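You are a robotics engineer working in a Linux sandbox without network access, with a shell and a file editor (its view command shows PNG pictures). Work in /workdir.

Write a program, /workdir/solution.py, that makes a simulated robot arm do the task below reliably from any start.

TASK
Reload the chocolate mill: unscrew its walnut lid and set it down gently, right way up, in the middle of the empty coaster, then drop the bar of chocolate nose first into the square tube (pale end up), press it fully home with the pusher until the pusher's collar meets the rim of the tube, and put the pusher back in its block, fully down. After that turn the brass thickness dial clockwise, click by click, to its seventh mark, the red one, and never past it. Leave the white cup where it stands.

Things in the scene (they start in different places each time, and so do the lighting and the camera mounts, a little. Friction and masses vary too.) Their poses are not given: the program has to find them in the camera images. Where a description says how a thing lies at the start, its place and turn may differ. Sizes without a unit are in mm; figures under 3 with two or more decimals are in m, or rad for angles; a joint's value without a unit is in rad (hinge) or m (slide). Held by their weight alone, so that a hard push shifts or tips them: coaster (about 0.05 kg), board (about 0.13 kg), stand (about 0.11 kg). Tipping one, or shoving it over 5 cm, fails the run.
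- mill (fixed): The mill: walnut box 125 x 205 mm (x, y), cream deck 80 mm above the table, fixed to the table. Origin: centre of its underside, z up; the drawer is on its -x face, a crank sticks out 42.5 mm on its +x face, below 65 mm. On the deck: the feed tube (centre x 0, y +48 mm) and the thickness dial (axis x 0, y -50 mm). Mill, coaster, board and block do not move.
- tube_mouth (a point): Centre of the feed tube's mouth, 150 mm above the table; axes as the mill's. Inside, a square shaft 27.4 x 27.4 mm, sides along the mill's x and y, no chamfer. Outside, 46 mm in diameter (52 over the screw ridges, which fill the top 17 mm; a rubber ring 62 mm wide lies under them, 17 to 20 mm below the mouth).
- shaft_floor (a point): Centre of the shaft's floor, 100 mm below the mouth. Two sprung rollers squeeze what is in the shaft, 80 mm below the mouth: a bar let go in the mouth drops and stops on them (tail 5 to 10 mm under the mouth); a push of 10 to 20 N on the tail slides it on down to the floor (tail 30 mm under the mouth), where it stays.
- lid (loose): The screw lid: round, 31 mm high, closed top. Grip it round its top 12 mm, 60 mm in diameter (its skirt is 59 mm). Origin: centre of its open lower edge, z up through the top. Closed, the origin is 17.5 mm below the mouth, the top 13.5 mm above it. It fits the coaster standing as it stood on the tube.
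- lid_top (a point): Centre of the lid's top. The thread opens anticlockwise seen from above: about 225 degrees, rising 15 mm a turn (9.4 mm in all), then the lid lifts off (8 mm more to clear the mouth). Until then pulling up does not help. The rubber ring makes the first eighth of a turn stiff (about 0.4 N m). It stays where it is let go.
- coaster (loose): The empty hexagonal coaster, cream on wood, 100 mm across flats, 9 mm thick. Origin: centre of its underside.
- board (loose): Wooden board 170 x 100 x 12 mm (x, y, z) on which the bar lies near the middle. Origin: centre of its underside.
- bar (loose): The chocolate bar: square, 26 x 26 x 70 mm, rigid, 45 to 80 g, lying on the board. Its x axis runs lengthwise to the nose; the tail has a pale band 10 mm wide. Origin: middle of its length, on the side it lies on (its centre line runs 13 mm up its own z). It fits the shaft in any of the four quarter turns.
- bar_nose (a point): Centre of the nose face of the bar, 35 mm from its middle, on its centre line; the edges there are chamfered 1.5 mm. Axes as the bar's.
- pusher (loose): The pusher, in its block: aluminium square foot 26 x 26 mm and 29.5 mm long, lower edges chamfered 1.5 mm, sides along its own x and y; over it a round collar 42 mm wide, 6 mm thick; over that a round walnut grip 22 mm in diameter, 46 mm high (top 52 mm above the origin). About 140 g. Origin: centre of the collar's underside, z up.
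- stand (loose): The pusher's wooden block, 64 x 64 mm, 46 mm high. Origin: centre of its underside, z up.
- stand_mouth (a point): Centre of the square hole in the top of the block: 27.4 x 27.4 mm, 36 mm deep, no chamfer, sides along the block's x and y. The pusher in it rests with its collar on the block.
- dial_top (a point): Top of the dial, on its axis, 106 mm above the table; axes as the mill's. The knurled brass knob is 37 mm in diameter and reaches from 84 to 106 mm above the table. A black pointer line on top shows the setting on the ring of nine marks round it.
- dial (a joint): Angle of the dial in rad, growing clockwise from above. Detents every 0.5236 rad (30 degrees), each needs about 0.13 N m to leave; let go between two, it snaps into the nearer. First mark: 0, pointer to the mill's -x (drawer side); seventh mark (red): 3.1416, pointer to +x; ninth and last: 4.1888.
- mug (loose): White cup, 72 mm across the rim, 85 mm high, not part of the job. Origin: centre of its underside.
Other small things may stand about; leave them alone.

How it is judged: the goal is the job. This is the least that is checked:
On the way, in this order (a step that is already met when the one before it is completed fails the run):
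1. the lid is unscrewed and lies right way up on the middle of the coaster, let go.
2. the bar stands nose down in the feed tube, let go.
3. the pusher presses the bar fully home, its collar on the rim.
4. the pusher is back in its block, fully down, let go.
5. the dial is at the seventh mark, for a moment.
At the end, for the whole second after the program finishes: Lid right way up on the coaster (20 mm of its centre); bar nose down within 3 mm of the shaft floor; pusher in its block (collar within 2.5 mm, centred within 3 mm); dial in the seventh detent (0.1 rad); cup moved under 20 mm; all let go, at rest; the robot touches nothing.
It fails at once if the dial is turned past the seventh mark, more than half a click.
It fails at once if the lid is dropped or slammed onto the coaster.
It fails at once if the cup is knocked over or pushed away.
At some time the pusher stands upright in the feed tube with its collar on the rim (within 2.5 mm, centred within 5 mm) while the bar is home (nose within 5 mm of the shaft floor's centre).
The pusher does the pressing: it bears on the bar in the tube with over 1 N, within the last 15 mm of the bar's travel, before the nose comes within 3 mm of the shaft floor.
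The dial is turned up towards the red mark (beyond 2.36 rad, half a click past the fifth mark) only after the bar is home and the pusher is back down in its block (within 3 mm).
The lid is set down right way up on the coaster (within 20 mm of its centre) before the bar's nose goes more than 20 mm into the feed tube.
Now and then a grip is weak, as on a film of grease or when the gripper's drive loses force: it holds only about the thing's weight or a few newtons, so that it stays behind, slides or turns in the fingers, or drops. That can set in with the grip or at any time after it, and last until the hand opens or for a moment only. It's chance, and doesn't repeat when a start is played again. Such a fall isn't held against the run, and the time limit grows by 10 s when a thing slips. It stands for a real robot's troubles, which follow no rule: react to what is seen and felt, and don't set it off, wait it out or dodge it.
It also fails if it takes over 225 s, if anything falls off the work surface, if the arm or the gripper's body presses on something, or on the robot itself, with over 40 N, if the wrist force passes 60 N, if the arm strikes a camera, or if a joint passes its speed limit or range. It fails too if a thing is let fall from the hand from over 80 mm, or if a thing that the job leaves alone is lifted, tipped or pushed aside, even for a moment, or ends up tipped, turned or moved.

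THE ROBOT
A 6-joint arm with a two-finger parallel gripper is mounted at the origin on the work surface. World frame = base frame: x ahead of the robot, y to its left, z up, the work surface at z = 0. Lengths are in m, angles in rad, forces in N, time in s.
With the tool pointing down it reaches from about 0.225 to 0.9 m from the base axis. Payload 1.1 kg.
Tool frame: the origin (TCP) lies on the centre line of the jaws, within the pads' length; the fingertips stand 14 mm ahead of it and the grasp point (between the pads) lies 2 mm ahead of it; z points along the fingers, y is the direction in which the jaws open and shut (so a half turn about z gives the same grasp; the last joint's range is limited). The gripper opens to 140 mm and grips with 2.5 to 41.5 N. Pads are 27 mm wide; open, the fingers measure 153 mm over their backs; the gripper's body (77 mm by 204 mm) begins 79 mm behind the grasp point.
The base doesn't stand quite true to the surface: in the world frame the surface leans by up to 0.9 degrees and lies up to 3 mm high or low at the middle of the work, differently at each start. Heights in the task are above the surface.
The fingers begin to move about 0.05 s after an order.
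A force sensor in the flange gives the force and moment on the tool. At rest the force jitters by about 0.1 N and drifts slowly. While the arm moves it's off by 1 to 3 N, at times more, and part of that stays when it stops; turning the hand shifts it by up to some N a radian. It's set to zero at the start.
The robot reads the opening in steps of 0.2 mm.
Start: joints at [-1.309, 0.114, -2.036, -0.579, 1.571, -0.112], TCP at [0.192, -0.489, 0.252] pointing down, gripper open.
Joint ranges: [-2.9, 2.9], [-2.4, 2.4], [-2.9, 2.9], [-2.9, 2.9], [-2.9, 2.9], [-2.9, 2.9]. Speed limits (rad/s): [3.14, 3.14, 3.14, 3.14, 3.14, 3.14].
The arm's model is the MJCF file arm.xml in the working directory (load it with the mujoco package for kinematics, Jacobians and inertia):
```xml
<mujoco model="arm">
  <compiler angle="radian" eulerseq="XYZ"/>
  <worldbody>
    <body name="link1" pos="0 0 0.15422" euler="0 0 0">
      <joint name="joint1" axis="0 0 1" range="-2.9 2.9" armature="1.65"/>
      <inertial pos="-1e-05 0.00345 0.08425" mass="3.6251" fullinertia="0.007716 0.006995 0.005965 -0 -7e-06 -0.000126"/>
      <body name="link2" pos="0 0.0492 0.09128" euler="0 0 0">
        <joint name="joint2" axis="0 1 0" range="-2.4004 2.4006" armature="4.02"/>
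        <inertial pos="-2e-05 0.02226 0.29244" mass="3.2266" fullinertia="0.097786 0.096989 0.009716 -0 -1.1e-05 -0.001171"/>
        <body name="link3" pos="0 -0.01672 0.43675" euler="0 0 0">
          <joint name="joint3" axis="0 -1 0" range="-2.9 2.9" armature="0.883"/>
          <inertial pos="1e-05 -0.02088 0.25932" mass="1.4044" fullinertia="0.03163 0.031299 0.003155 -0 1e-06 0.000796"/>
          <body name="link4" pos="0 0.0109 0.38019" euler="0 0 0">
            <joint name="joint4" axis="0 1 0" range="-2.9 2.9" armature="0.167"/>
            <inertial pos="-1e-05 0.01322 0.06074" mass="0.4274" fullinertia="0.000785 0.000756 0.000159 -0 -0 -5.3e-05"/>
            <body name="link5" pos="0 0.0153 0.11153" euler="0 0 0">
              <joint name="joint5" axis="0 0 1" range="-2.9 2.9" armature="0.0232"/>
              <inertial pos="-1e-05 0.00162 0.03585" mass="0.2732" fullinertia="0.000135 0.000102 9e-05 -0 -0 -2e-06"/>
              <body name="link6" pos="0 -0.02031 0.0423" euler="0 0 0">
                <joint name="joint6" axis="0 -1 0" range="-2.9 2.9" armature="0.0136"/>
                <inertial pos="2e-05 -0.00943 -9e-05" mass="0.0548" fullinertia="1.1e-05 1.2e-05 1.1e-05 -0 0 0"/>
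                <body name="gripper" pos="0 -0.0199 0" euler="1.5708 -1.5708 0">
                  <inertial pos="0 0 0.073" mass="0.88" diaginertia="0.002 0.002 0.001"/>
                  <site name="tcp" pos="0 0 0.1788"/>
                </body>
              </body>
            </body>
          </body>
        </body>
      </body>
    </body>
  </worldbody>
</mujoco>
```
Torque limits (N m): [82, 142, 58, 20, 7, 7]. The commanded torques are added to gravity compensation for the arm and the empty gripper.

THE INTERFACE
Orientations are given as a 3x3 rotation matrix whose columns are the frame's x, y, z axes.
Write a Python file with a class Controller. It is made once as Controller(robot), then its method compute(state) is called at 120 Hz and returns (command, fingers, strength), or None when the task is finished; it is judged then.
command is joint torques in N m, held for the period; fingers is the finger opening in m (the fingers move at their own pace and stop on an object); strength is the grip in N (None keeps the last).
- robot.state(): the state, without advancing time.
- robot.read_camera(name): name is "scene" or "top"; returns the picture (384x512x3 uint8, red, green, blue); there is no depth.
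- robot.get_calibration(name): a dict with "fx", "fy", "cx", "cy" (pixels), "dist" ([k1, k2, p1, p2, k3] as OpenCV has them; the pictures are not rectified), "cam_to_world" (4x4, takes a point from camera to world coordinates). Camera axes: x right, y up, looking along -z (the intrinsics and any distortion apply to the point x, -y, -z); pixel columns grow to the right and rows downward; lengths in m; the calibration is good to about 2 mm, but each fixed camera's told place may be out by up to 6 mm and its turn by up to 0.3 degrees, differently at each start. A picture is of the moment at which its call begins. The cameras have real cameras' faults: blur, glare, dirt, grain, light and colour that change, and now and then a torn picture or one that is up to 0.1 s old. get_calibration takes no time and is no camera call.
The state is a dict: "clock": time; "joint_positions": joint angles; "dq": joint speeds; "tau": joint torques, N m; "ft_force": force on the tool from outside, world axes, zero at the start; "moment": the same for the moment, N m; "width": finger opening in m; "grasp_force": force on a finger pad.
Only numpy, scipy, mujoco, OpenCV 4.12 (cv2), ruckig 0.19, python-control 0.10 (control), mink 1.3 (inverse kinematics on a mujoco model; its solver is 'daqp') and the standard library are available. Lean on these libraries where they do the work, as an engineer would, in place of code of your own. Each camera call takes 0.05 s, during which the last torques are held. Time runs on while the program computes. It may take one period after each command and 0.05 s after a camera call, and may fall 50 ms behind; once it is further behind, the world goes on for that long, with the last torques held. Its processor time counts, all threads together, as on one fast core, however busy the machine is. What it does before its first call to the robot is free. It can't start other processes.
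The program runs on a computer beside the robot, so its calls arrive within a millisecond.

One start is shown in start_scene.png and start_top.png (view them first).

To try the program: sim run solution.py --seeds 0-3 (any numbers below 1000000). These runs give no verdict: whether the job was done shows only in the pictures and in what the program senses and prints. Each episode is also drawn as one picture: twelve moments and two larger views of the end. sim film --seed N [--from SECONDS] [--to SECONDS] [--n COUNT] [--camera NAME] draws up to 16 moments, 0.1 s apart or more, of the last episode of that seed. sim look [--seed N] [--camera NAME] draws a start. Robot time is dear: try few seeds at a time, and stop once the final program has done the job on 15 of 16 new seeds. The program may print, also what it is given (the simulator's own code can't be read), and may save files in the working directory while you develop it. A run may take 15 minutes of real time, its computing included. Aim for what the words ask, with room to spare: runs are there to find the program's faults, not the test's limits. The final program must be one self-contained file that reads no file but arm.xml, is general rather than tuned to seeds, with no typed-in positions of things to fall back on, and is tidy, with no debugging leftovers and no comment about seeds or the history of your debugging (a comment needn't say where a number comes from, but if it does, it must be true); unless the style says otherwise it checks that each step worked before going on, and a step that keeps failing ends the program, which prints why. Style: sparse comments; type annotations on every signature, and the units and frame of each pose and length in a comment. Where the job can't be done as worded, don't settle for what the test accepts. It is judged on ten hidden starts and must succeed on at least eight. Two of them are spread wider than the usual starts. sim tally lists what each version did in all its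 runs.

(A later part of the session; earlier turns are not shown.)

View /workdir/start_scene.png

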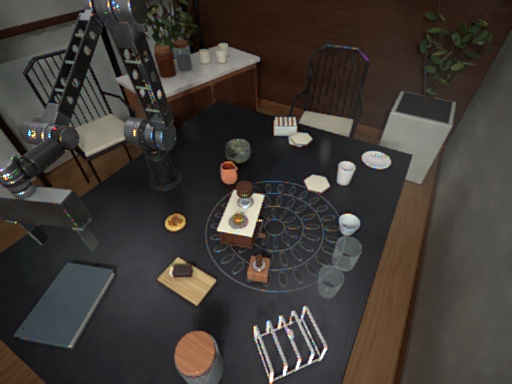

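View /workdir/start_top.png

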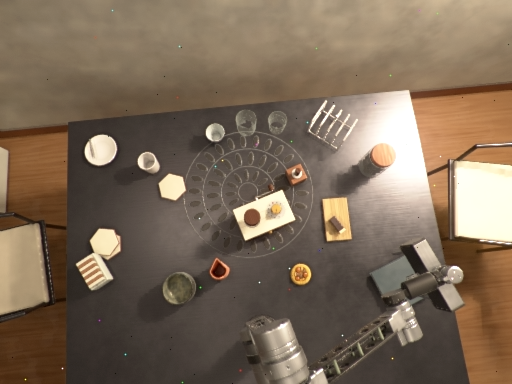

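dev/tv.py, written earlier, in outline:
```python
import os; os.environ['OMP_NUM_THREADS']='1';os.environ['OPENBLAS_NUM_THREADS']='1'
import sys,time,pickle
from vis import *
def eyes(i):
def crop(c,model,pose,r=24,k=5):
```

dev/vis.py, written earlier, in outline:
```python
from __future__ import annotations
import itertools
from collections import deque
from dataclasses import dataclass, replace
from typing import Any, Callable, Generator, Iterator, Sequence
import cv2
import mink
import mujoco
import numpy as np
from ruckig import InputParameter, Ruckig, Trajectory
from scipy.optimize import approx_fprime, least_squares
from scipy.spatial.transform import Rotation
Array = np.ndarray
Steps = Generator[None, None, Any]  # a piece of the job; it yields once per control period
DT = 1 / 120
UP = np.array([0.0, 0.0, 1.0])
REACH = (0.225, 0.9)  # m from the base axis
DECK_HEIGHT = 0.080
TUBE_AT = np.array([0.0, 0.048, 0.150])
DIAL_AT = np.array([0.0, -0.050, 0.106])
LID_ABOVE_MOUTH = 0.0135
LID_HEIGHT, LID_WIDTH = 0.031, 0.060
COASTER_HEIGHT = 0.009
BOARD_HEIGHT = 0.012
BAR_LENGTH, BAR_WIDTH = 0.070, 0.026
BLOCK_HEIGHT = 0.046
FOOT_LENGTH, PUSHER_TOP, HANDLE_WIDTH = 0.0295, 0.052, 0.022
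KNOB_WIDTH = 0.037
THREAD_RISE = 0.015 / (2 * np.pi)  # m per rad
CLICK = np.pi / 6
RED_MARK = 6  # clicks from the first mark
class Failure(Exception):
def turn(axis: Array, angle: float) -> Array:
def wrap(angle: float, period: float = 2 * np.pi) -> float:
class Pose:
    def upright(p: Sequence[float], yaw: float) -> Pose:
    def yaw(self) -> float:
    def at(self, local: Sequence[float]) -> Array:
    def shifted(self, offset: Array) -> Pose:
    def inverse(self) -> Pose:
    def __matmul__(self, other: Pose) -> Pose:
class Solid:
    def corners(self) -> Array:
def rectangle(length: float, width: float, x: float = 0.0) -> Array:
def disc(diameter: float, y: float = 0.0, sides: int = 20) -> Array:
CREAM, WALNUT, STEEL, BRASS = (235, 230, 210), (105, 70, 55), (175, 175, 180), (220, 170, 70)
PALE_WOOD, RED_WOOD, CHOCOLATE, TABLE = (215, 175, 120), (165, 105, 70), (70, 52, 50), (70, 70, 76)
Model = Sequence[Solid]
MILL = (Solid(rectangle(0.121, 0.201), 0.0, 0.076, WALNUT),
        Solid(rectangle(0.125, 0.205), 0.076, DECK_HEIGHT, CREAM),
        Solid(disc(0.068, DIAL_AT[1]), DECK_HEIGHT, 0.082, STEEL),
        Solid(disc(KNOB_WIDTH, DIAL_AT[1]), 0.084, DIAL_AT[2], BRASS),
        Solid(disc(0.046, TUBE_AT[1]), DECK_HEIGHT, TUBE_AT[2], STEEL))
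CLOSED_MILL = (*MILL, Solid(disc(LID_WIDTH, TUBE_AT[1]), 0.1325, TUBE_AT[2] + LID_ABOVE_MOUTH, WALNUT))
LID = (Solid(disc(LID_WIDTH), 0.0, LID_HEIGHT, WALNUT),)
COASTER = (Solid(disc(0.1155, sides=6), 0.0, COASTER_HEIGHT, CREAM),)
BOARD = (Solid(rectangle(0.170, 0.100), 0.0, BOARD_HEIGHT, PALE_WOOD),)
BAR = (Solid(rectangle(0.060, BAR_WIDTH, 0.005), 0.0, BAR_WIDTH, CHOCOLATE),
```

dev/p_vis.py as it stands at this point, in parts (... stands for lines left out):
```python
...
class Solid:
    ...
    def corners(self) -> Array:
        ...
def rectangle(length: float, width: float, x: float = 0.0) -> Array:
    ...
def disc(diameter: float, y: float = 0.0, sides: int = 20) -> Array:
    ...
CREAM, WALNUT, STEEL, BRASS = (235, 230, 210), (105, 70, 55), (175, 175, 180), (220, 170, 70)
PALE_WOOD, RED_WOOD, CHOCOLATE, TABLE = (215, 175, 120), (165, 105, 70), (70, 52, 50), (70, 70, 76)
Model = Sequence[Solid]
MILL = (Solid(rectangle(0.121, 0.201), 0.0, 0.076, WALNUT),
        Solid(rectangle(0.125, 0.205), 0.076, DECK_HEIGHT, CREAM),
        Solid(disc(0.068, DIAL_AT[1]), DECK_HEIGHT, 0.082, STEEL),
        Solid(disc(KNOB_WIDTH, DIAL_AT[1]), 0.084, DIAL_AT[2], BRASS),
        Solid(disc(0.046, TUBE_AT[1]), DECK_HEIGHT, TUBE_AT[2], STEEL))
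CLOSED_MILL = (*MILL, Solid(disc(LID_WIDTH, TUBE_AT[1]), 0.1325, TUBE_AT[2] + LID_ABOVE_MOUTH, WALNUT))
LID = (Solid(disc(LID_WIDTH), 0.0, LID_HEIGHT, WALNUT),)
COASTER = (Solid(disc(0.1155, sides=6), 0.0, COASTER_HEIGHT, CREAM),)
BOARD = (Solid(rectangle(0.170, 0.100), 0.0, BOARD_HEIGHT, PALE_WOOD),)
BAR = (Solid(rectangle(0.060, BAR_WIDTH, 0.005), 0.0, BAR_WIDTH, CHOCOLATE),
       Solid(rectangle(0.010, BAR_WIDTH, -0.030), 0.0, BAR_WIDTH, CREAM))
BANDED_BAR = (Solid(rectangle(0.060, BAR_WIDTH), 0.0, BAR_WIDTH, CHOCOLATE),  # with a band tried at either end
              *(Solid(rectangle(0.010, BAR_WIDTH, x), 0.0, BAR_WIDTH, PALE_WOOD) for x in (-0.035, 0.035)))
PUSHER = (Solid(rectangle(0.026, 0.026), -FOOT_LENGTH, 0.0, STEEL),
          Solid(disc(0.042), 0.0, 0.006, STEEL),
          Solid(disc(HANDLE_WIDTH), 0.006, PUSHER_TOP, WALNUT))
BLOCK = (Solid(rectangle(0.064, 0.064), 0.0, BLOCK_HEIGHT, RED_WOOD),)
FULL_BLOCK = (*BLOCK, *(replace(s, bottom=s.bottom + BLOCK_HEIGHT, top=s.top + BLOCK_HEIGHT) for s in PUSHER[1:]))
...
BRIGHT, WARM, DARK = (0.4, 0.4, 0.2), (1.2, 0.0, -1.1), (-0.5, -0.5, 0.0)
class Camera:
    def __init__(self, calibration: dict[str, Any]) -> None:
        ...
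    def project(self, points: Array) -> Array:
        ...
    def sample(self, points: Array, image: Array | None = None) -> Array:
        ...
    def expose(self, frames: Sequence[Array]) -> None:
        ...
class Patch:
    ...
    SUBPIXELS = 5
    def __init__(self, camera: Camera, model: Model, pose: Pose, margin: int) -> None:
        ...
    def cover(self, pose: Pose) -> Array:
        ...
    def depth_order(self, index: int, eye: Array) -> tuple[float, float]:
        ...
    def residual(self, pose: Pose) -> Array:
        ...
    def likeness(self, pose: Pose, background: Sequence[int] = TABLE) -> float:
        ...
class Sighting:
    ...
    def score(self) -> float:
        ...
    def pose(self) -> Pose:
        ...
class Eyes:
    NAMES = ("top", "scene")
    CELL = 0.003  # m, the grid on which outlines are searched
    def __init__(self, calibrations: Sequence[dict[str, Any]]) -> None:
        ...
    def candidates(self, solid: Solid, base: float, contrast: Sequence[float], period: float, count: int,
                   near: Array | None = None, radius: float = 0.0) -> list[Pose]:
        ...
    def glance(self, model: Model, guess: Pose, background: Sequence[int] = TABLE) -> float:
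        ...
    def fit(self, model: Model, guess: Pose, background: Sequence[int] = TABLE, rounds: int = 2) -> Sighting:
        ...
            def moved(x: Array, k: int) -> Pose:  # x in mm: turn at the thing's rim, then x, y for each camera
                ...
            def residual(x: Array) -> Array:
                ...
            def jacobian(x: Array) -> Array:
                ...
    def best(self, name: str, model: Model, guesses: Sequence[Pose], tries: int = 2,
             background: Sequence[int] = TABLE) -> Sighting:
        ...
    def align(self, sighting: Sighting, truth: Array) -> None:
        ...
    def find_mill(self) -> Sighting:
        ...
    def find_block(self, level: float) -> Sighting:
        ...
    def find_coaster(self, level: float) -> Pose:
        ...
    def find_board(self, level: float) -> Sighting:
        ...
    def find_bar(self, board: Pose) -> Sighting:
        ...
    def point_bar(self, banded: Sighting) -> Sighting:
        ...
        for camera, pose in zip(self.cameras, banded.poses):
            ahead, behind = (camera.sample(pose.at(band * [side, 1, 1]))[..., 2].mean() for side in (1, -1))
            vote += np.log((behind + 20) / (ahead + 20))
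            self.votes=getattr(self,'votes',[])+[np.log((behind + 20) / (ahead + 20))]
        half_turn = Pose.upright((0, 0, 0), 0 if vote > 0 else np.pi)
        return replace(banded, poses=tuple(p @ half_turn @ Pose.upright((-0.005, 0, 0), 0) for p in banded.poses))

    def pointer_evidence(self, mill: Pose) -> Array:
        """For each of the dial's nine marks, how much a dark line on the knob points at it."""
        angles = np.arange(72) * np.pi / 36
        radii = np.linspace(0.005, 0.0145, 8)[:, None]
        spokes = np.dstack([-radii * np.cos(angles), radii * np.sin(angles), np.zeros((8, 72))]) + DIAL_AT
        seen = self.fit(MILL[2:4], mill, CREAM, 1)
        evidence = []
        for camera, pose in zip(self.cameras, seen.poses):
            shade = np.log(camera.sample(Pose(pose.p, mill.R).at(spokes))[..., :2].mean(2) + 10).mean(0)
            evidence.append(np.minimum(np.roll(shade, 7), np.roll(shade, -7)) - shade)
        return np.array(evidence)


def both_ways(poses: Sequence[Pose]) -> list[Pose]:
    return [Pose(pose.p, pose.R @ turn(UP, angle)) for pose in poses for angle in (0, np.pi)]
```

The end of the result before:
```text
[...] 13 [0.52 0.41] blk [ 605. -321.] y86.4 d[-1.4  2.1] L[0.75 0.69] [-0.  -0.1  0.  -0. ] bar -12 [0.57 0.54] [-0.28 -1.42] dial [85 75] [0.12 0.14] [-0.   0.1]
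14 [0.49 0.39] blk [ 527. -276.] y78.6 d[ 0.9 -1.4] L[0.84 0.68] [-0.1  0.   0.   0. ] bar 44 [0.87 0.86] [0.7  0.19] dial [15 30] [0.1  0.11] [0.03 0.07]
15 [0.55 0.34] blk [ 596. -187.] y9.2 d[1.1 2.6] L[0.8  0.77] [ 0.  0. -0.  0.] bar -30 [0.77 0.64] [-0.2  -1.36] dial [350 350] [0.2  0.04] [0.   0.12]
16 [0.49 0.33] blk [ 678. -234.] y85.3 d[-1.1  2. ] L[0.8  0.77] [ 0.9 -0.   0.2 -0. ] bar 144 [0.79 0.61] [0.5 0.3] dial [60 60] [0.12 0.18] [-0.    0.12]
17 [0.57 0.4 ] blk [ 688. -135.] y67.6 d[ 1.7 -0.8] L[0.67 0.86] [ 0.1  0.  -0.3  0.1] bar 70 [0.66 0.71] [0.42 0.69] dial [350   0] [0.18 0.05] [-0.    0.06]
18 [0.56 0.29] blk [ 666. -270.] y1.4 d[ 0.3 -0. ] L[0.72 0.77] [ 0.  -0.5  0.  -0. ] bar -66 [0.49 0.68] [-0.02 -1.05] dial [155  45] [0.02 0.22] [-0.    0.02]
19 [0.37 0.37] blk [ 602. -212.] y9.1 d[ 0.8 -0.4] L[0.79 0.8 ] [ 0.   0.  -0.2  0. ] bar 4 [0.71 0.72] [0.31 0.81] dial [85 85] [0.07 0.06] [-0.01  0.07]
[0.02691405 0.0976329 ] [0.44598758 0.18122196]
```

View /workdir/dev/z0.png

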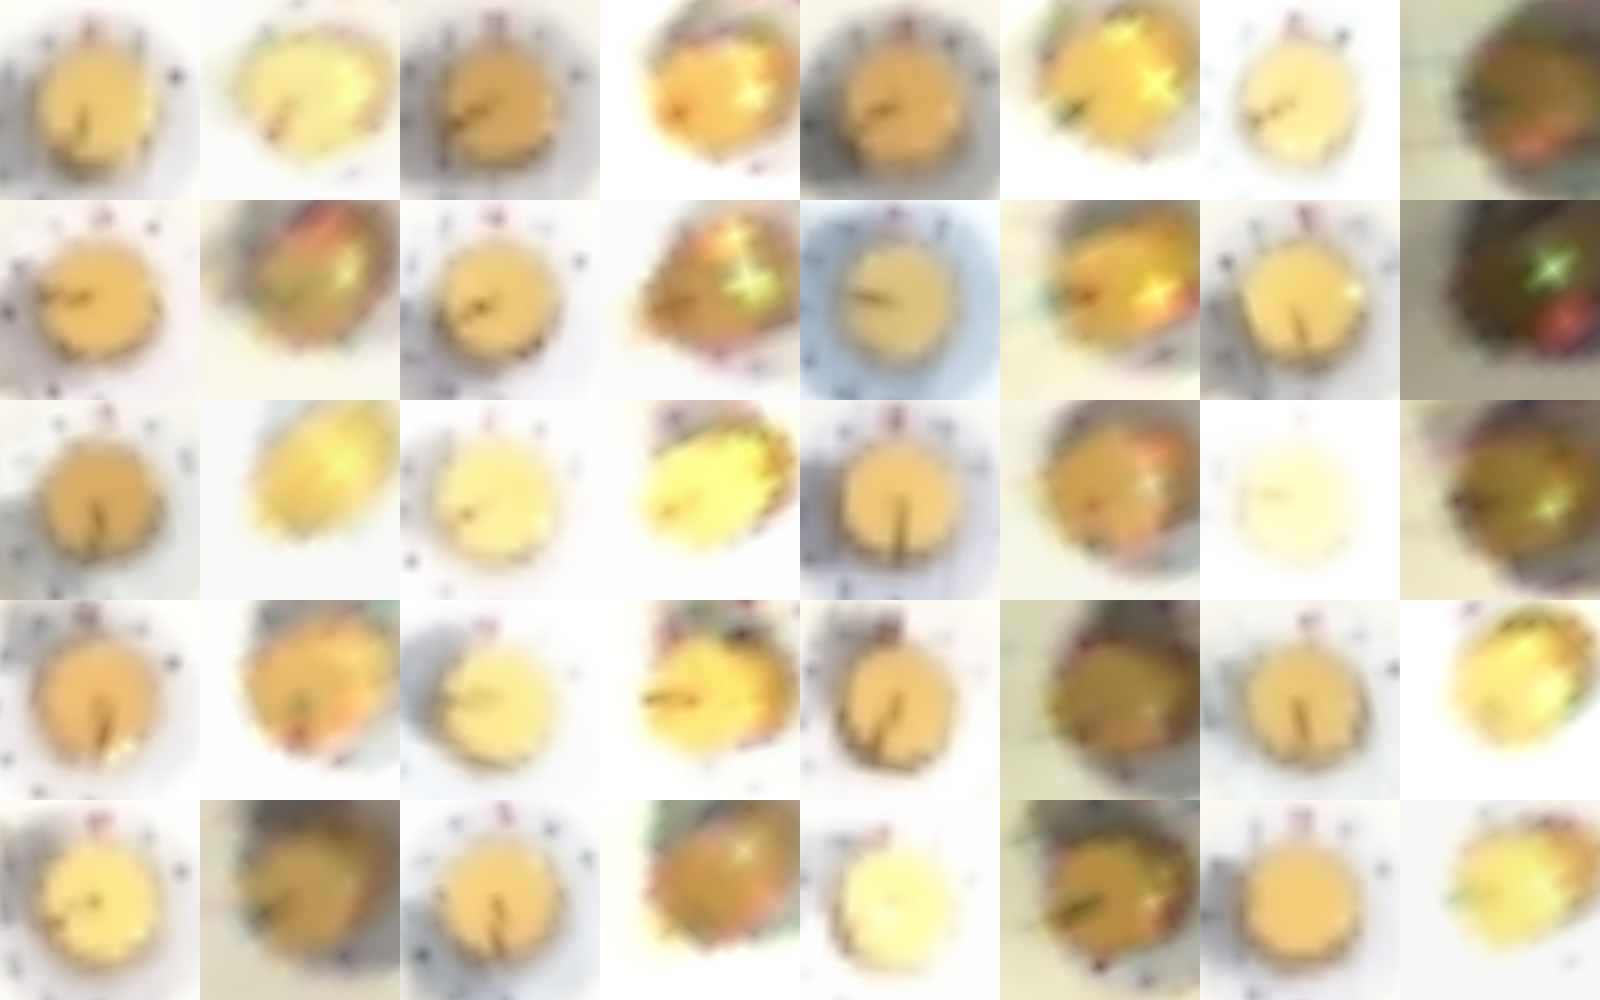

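```bash
cd /workdir/dev; python3 - <<'E'
s=open('p_vis.py').read()
a=s.index('    def pointer_evidence'); b=s.index('def both_ways')
s=s[:a]+'''    def pointer_evidence(self, mill: Sighting) -> Array:
        """For each of the dial's nine marks, the log-likelihood that the pointer is on it."""
        evidence = np.zeros((2, 9))
        for k, (camera, pose) in enumerate(zip(self.cameras, mill.poses)):
            centre = camera.project(pose.at(DIAL_AT))
            to_pixels = (camera.project(pose.at(DIAL_AT + 0.01 * np.eye(3)[:2])) - centre).T / 0.01
            pixels = np.rint(centre).astype(int) + np.mgrid[-8:9, -8:9].reshape(2, -1).T
            on_top = (pixels - centre) @ np.linalg.inv(to_pixels).T / (KNOB_WIDTH / 2)
            inside = np.linalg.norm(on_top, axis=1) < RIN
            pixels, (x, y) = pixels[inside], on_top[inside].T
            shade = np.log(camera.image[pixels[:, 1], pixels[:, 0]] @ CW + 10)
            rim = (x * x + y * y) ** 3
            shading = np.linalg.qr(np.c_[np.ones_like(x), x, y, rim, rim * x, rim * y])[0]
            shade -= shading @ (shading.T @ shade)
            for mark in range(9):
                line = np.outer(np.linspace(0.003, 0.017, 15), [-np.cos(mark * CLICK), np.sin(mark * CLICK)])
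                gaps = pixels[:, None] - (centre + line @ to_pixels.T)
                drawn = -np.exp(-(gaps ** 2).sum(2) / (2 * SG ** 2)).sum(1)
                drawn -= shading @ (shading.T @ drawn)
                match = drawn @ shade / (np.linalg.norm(drawn) * np.sqrt(shade @ shade + len(shade) * 0.008 ** 2))
                evidence[k, mark] = match
        return evidence

RIN=0.85;SG=0.65;CW=np.array([.4,.5,.1])

'''+s[b:]
open('p_vis.py','w').write(s)
E
cat > t4.py <<'E'
from tv import *
import vis
T=[1,2,2,2,3,2,3,0,0,2,0,3,0,3,1,0,2,0,2,3]
E_=[];rng=np.random.default_rng(0);sd=[]
for i in range(20):
    e=eyes(i); m=e.find_mill(); E_.append((e,m))
    if i<8:
        b=e.find_block(0)
        for mo,s in ((CLOSED_MILL,m),(FULL_BLOCK,b)):
            r=[e.fit(mo,Pose.upright(s.pose.p+np.append(rng.normal(0,.003,2),0),s.pose.yaw+rng.normal(0,.04))) for _ in range(4)]
            print(i,np.std([np.r_[np.degrees(x.pose.yaw),x.poses[0].p[:2]*1e3,x.poses[1].p[:2]*1e3] for x in r],0).round(2),end=' ')
        print()
for rin in (.75,.85,.95):
  for sg in (.55,.7,.9):
    vis.RIN=rin;vis.SG=sg
    ev=np.array([e.pointer_evidence(m) for e,m in E_])
    mg=lambda v:np.array([x[t]-np.delete(x,t).max() for x,t in zip(v,T)])
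    print(rin,sg,[( (mg(v)<=0).sum(), mg(v).mean().round(2), mg(v).min().round(2)) for v in (ev[:,0],ev[:,1],(np.clip(ev,0,1)**2).sum(1))])
vis.RIN=.85;vis.SG=.7
for (e,m),t in zip(E_,T): print(t,*e.pointer_evidence(m).round(2))
E
python3 t4.py | sed 's/np.float64//g;s/np.int64//g'
```

```text
0 [0.09 0.03 0.12 0.04 0.13] 0 [0.1  0.15 0.09 0.17 0.01] 
1 [0.03 0.05 0.03 0.07 0.08] 1 [0.06 0.07 0.09 0.08 0.03] 
2 [0.09 0.4  0.25 0.17 0.03] 2 [0.1  0.14 0.07 0.12 0.04] 
3 [0.01 0.03 0.01 0.13 0.36] 3 [1.52 0.12 0.03 3.54 9.16] 
4 [0.01 0.16 0.09 0.07 0.11] 4 [0.06 0.05 0.23 0.02 0.06] 
5 [0.01 0.05 0.03 0.11 0.07] 5 [0.16 0.16 0.05 0.03 0.08] 
6 [0.03 0.01 0.02 0.02 0.01] 6 [0.13 0.02 0.04 0.04 0.06] 
7 [0.01 0.07 0.06 0.11 0.17] 7 [0.41 0.03 0.12 0.07 0.08] 
0.75 0.55 [((2), (0.6), (-0.08)), ((3), (0.32), (-0.2)), ((1), (0.94), (-0.04))]
0.75 0.7 [((2), (0.54), (-0.09)), ((3), (0.31), (-0.28)), ((1), (0.89), (-0.01))]
0.75 0.9 [((2), (0.46), (-0.12)), ((3), (0.27), (-0.35)), ((1), (0.77), (-0.03))]
0.85 0.55 [((0), (0.67), (0.07)), ((2), (0.33), (-0.17)), ((0), (0.94), (0.51))]
0.85 0.7 [((0), (0.61), (0.03)), ((4), (0.31), (-0.24)), ((0), (0.88), (0.44))]
0.85 0.9 [((0), (0.52), (0.0)), ((4), (0.25), (-0.31)), ((0), (0.76), (0.35))]
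0.95 0.55 [((0), (0.62), (0.08)), ((3), (0.26), (-0.07)), ((0), (0.78), (0.41))]
0.95 0.7 [((0), (0.56), (0.02)), ((3), (0.23), (-0.14)), ((0), (0.72), (0.39))]
0.95 0.9 [((1), (0.48), (-0.03)), ((7), (0.17), (-0.24)), ((0), (0.61), (0.32))]
1 [-0.14  0.83  0.07 -0.26 -0.23 -0.08  0.04  0.21  0.11] [-0.33  0.62  0.31 -0.17 -0.21 -0.13  0.05  0.19  0.16]
2 [-0.19 -0.04  0.89  0.04 -0.24 -0.17 -0.03  0.09  0.13] [-0.01 -0.03  0.5  -0.1  -0.   -0.04  0.02 -0.01 -0.09]
2 [-0.07  0.22  0.83 -0.07 -0.26 -0.12  0.04  0.06  0.07] [-0.3  -0.29  0.8   0.22 -0.19 -0.22 -0.05  0.05  0.08]
2 [-0.25 -0.14  0.78  0.12 -0.19 -0.15 -0.03  0.06  0.08] [ 0.28  0.22  0.23  0.16 -0.1   0.02  0.14 -0.02 -0.01]
3 [-0.18 -0.26 -0.01  0.87  0.15 -0.24 -0.18  0.    0.02] [-0.17 -0.41 -0.12  0.54  0.38 -0.12 -0.1  -0.04 -0.21]
2 [-0.22  0.05  0.74  0.27 -0.25 -0.13 -0.06  0.03  0.09] [-0.24 -0.25  0.21  0.28 -0.07  0.03 -0.01 -0.03 -0.17]
3 [-0.22 -0.18  0.06  0.92  0.02 -0.36 -0.23 -0.05  0.14] [-0.1  -0.27 -0.28  0.7   0.42 -0.11 -0.15  0.03  0.13]
0 [ 0.9   0.02 -0.21 -0.21 -0.05  0.07  0.14  0.12 -0.02] [ 0.03 -0.13 -0.14 -0.13  0.12  0.27  0.23  0.11 -0.54]
0 [ 0.88  0.19 -0.23 -0.16 -0.05  0.05  0.07  0.08 -0.05] [ 0.5  -0.09 -0.14 -0.    0.27  0.35 -0.01 -0.08 -0.35]
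2 [-0.27 -0.17  0.64  0.   -0.26 -0.18 -0.02  0.09  0.19] [-0.23 -0.26  0.67  0.26 -0.27 -0.2  -0.01  0.05  0.12]
0 [ 0.9  -0.01 -0.24 -0.15 -0.05  0.08  0.1   0.11 -0.02] [ 0.59  0.11 -0.1  -0.08 -0.04  0.08  0.15  0.1   0.07]
3 [-0.11 -0.26 -0.14  0.63  0.24 -0.24 -0.2  -0.05  0.05] [ 0.06 -0.12  0.17  0.36 -0.19 -0.    0.07  0.05  0.09]
0 [ 0.81 -0.09 -0.19 -0.16 -0.02  0.07  0.02  0.06 -0.  ] [ 0.8  -0.06 -0.14 -0.11 -0.04  0.02  0.05  0.05  0.07]
3 [-0.22 -0.29  0.08  0.91  0.18 -0.25 -0.23 -0.03  0.1 ] [-0.15 -0.27  0.04  0.85 -0.01 -0.13 -0.13 -0.06  0.05]
1 [ 0.06  0.85  0.03 -0.27 -0.2   0.04  0.15  0.1   0.04] [ 0.25  0.57 -0.24 -0.5  -0.15  0.23  0.11  0.09  0.04]
0 [ 0.85  0.1  -0.18 -0.16 -0.05 -0.04  0.09  0.11 -0.03] [ 0.42  0.21 -0.04 -0.08 -0.04  0.07  0.12  0.12 -0.06]
2 [-0.1  -0.06  0.65  0.1  -0.11 -0.1  -0.05  0.04  0.07] [-0.32 -0.23  0.76  0.21 -0.27 -0.29 -0.07  0.08  0.15]
0 [ 0.82  0.1  -0.22 -0.19 -0.05  0.1   0.14  0.05 -0.09] [ 0.25 -0.22 -0.28  0.01  0.25  0.23 -0.02 -0.28 -0.22]
2 [-0.09 -0.21  0.17  0.    0.06  0.14  0.02 -0.03  0.06] [-0.22 -0.04  0.75  0.16 -0.17 -0.23 -0.06  0.07  0.17]
3 [-0.06 -0.11 -0.08  0.49 -0.14 -0.27 -0.14  0.08  0.17] [-0.05 -0.41 -0.32  0.71  0.43 -0.03 -0.16 -0.11 -0.17]
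```

```bash
cd /workdir/dev; cat > ident.py <<'E'
import numpy as np, pickle, mujoco
class Controller:
    def __init__(s, robot):
        s.m=mujoco.MjModel.from_xml_path('arm.xml'); s.m.opt.gravity[:]=0; s.d=mujoco.MjData(s.m); s.n=0; s.log=[]; s.I=np.zeros(6)
    def compute(s, st):
        q=np.array(st['joint_positions']); dq=np.array(st['dq'])
        if s.n==0: s.q0=q.copy()
        t=s.n/120; s.n+=1
        A=np.array([0.35,-0.15,0.25,0.4,0.5,1.0]); w=2*np.pi/np.array([4,2,4,2,4/3,2])
        if t<4: qr=s.q0+A*(1-np.cos(w*t))/2; vr=A*w*np.sin(w*t)/2; ar=A*w*w*np.cos(w*t)/2
        elif t<5: qr=s.q0; vr=ar=0*A
        elif t<9:
            u=t-5; w=np.pi; A=0.012+0*A; qr=s.q0+A*(1-np.cos(w*u))/2; vr=A*w*np.sin(w*u)/2; ar=A*w*w*np.cos(w*u)/2
        else:
            pickle.dump(s.log,open('/workdir/dev/ident.pkl','wb')); return None
        s.d.qpos[:]=q; s.d.qvel[:]=dq; mujoco.mj_forward(s.m,s.d); M=np.zeros((6,6)); mujoco.mj_fullM(s.m,s.d,M) if False else None
        om=25.; a=ar+om*om*(qr-q)+1.8*om*(vr-dq); tau=np.zeros(6); mujoco.mj_mulM(s.m,s.d,tau,a); tau+=s.d.qfrc_bias
        f=0.14 if t<0.5 or t>4.5 else 0.0
        s.log.append((st,qr,vr,tau,f)); return tau,f,30
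E
cd ..; sim run dev/ident.py --seeds 0; cat > dev/ia.py <<'E'
import numpy as np,pickle,mujoco,cv2
from scipy.signal import savgol_filter as sg
np.set_printoptions(precision=4,suppress=True,linewidth=200)
L=pickle.load(open('/workdir/dev/ident.pkl','rb')); g=lambda k:np.array([l[0][k] for l in L])
q,dq,t=g('joint_positions'),g('dq'),g('clock'); qr,vr,tau=[np.array([l[i] for l in L]) for i in (1,2,3)]
m=mujoco.MjModel.from_xml_path('/workdir/arm.xml'); d=mujoco.MjData(m)
print(mujoco.__version__,np.diff(t).max(),'q noise',q[540:600].std(0),'dq',dq[540:600].std(0))
acc=sg(dq,15,2,deriv=1,delta=1/120,axis=0); G=[];ID=[]
for i in range(len(q)):
    d.qpos[:]=q[i]; d.qvel[:]=0; mujoco.mj_forward(m,d); G.append(d.qfrc_bias.copy()); d.qvel[:]=dq[i]; mujoco.mj_forward(m,d); r=np.zeros(6); mujoco.mj_mulM(m,d,r,acc[i]); ID.append(r+d.qfrc_bias-G[-1])
G=np.array(G);ID=np.array(ID)
for j in range(6):
    k=(np.abs(dq[:,j])>0.03)&(t<4)&(t>.2); X=np.c_[np.sign(dq[:,j]),dq[:,j],ID[:,j],np.ones(len(q))]
    c=np.linalg.lstsq(X[k],tau[k,j],rcond=None)[0]; print(j,c,(X[k]@c-tau[k,j]).std())
print('err fast',np.abs(qr-q)[:480].max(0),'slow',np.abs(qr-q)[600:].max(0))
y=g('tau')-G
for lag in range(4): print(lag,(np.diff(y[10:470],axis=0)-np.diff(tau[10-lag:470-lag],axis=0)).std(0))
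for lag in range(-1,3): print('dq lag',lag,(dq[10:470]-np.gradient(q,axis=0)[10-lag:470-lag]*120).std(0))
print('w',g('width')[55:260:8],g('grasp_force')[55:260:8],g('width')[535:760:8])
def plot(series,fn):
    out=[]
    for name,a in series:
        a=a.reshape(len(a),-1); im=np.full((200,1400,3),255,np.uint8); lo,hi=a.min(),a.max()+1e-9
        for j in range(a.shape[1]): cv2.polylines(im,[np.c_[np.linspace(0,1399,len(a)),195-(a[:,j]-lo)/(hi-lo)*190].astype(np.int32)],False,[(0,0,255),(0,160,0),(255,0,0),(0,160,200),(200,0,200),(0,0,0)][j],1)
        cv2.putText(im,'%s %.4f..%.4f'%(name,lo,hi),(5,15),0,.5,(0,0,0)); im[-1]=0; out.append(im)
    cv2.imwrite(fn,np.vstack(out))
plot([('e',qr-q),('tau',tau[:,:3]),('tau',tau[:,3:]),('F',g('ft_force')),('M',g('moment')),('slow',np.c_[(q-q[0])[600:]]),('slowtau',tau[600:])],'/workdir/dev/z0.png')
E
python3 dev/ia.py
```

View /workdir/dev/z0.png

```text
seed 0: ran (10.3 s)
  peaks (forces smoothed over 0.04 s; joint_speed as a share of its limit): {'wrist_N': 0.87, 'joint_speed': 0.5}
seed 0 drawn, picture: /workdir/pics/film_21_0.png
1 run
3.10.0 0.00840000000000174 q noise [0. 0. 0. 0. 0. 0.] dq [0.0007 0.0008 0.0008 0.0008 0.0007 0.0007]
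0 [ 1.4724  1.1866  0.9866 -0.0001] 0.09426927455451888
1 [ 1.9632  1.328   1.0022 -0.0022] 0.2526762110720185
2 [0.9846 0.8247 0.9823 0.001 ] 0.07251707500514151
3 [ 0.455   0.2226  1.0177 -0.0008] 0.02508690193928873
4 [ 0.1185  0.2298  1.0844 -0.0004] 0.01252832365674393
5 [0.126  0.1905 1.2083 0.0002] 0.0060890633705004684
err fast [0.0018 0.0009 0.0018 0.0058 0.0163 0.0393] slow [0.0011 0.0008 0.0017 0.0045 0.0039 0.0139]
0 [0.2353 0.6684 0.1993 0.055  0.0423 0.0415]
1 [0.0494 0.0593 0.047  0.0428 0.042  0.0416]
2 [0.2305 0.6705 0.1975 0.0541 0.0435 0.0417]
3 [0.1864 0.5309 0.15   0.0552 0.0441 0.0422]
dq lag -1 [0.0029 0.0045 0.0022 0.012  0.0433 0.0611]
dq lag 0 [0.0012 0.0012 0.0012 0.0021 0.0275 0.053 ]
dq lag 1 [0.0028 0.0045 0.0022 0.0119 0.0401 0.0592]
dq lag 2 [0.0052 0.0087 0.0039 0.0235 0.0665 0.0764]
w [0.1397 0.1397 0.1362 0.1246 0.1108 0.0964 0.082  0.0674 0.0527 0.0383 0.0237 0.0093 0.0023 0.0006 0.0004 0.0004 0.0004 0.0004 0.0004 0.0004 0.0004 0.0004 0.0004 0.0004 0.0004 0.0004] [0. 0. 0. 0. 0. 0. 0. 0. 0. 0. 0. 0. 0. 0. 0. 0. 0. 0. 0. 0. 0. 0. 0. 0. 0. 0.] [0.0004 0.0004 0.0029 0.014  0.0276 0.0418 0.0564 0.0709 0.0855 0.0999 0.1145 0.129  0.137  0.1391 0.1395 0.1397 0.1397 0.1397 0.1397 0.1397 0.1397 0.1397 0.1397 0.1397 0.1397 0.1397 0.1397 0.1397
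 0.1397]
```

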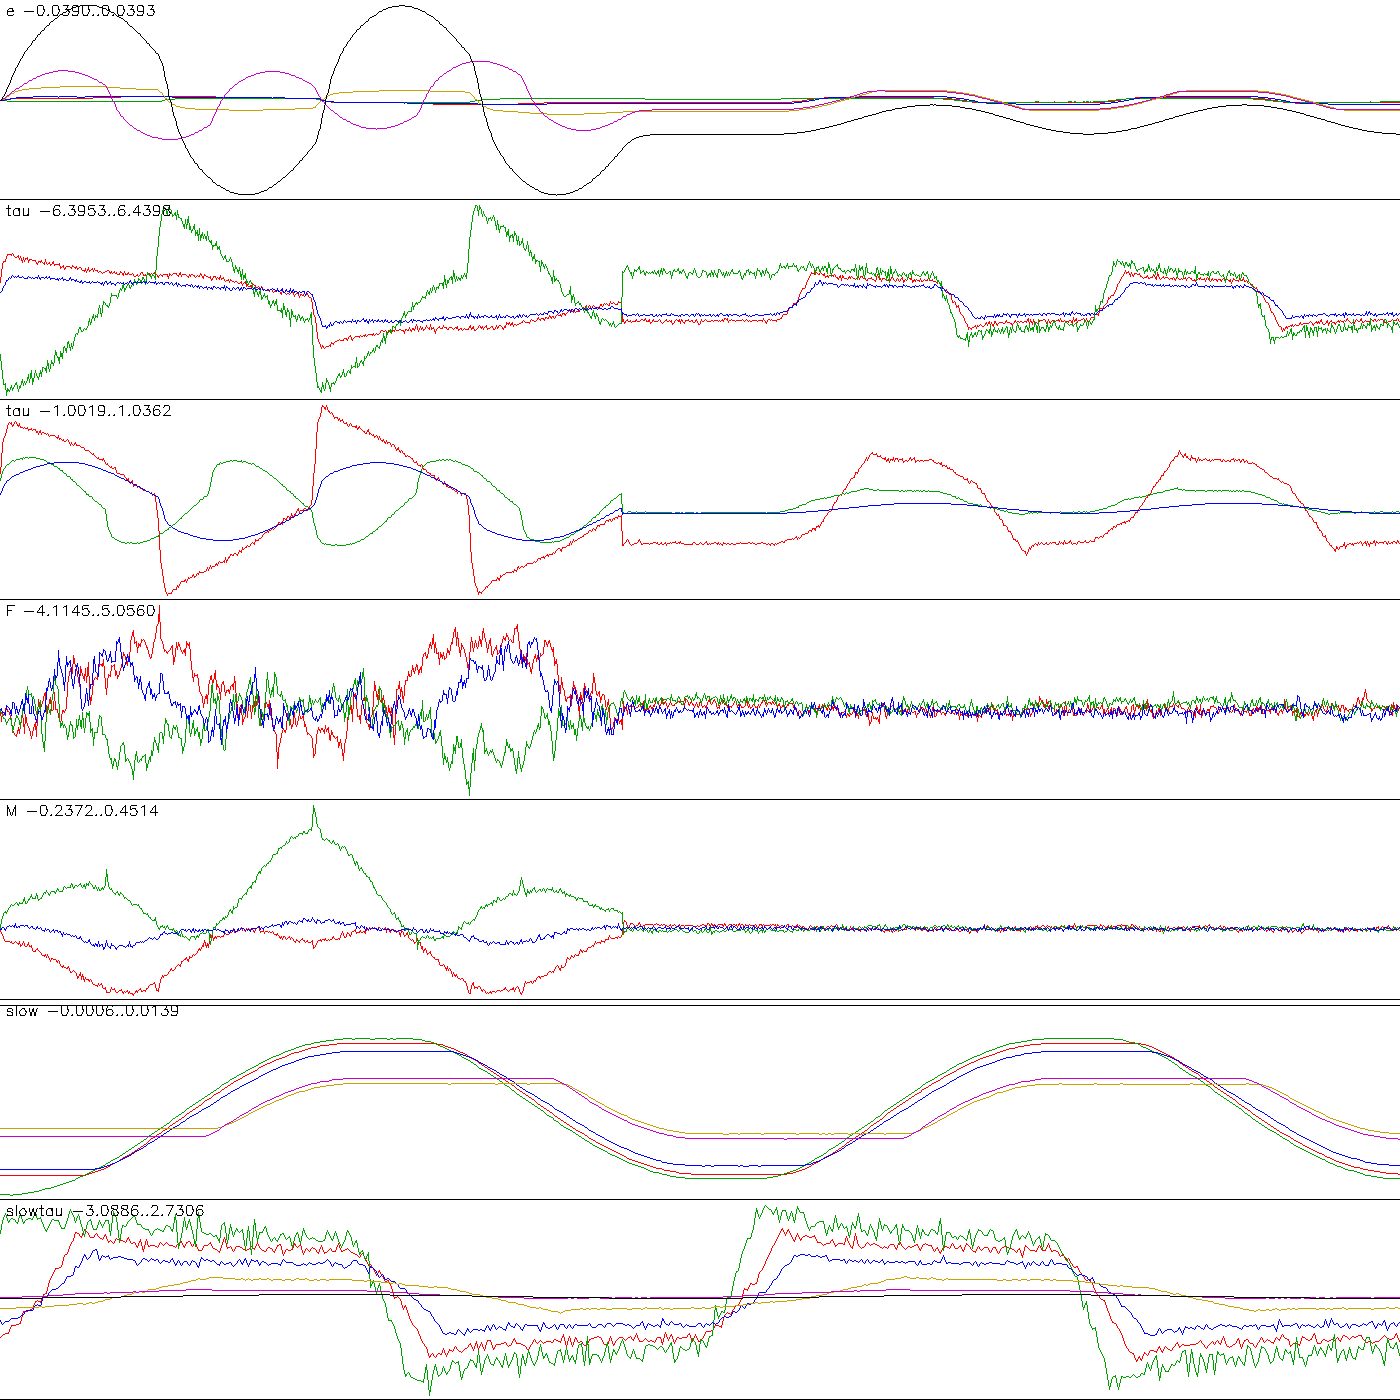

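```bash
cd /workdir/dev; cat > t5.py <<'E'
from tv import *
e=eyes(0); rows=[]
for z in (0.0,0.06,0.1,0.13,0.16,0.19):
    x,y=np.meshgrid(np.arange(.95,.1,-.002),np.arange(.3,-.65,-.002),indexing='ij')
    a=[c.sample(np.dstack([x,y,0*x+z])).mean(2) for c in eyes(2).cameras]
    im=np.clip(np.dstack([a[0],a[1],a[1]]),0,255).astype(np.uint8).copy(); cv2.putText(im,str(z),(5,20),0,.7,(255,255,0)); rows.append(im)
cv2.imwrite('z0.png',np.vstack([np.hstack(rows[:3]),np.hstack(rows[3:])])[...,::-1])
m=mujoco.MjModel.from_xml_path('../arm.xml'); c=mink.Configuration(m); q=np.array([0,0.35,-1.75,-.53,1.571,0]); c.update(q)
t=mink.FrameTask('tcp','site',1,0.3); T=c.get_transform_frame_to_world('tcp','site'); print(T.as_matrix().round(3))
t0=time.time()
for i in range(200): t.set_target(mink.SE3.from_matrix(T.as_matrix())); v=mink.solve_ik(c,[t],1.,'daqp',1e-8,limits=[]); c.integrate_inplace(v,1.)
print((time.time()-t0)/200)
d=mujoco.MjData(m); d.qpos[:]=q; mujoco.mj_forward(m,d); M=np.array([ (lambda r:(mujoco.mj_mulM(m,d,r,v),r)[1])(np.zeros(6)) for v in np.eye(6)]); J=np.zeros((6,6)); mujoco.mj_jacSite(m,d,J[:3],J[3:],0)
print(np.diag(M).round(3)); print(np.linalg.inv(J[:3]@np.linalg.inv(M)@J[:3].T).round(2)); print(np.linalg.inv(J@np.linalg.inv(M)@J.T).round(2)); print(J.round(2))
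E
python3 t5.py; cd ..; sim film --seed 0 --from 0.3 --to 2 --n 4
```

View /workdir/dev/z0.png

```text
[[ 1.    -0.     0.001  0.632]
 [-0.    -1.     0.     0.059]
 [ 0.001 -0.    -1.     0.245]
 [ 0.     0.     0.     1.   ]]
9.654521942138672e-05
[2.557 5.382 1.466 0.211 0.037 0.015]
[[ 9.74  0.04 -8.37]
 [ 0.04  0.75 -0.03]
 [-8.37 -0.03 11.11]]
[[ 2.835e+01  2.250e+00 -6.760e+00 -4.900e-01  5.220e+00  0.000e+00]
 [ 2.250e+00  6.610e+00 -5.000e-01 -1.350e+00  4.300e-01 -2.000e-02]
 [-6.760e+00 -5.000e-01  1.132e+01  1.100e-01  4.700e-01  0.000e+00]
 [-4.900e-01 -1.350e+00  1.100e-01  3.100e-01 -9.000e-02  0.000e+00]
 [ 5.220e+00  4.300e-01  4.700e-01 -9.000e-02  1.470e+00  0.000e+00]
 [ 0.000e+00 -2.000e-02  0.000e+00  0.000e+00  0.000e+00  1.000e-02]]
[[-0.06 -0.    0.41 -0.22 -0.    0.  ]
 [ 0.63  0.    0.    0.    0.22 -0.  ]
 [ 0.   -0.63  0.48 -0.15  0.    0.  ]
 [ 0.    0.    0.    0.    1.    0.  ]
 [ 0.    1.   -1.    1.    0.    0.  ]
 [ 1.    0.    0.    0.    0.   -1.  ]]
picture: /workdir/pics/part_0_0.png
```

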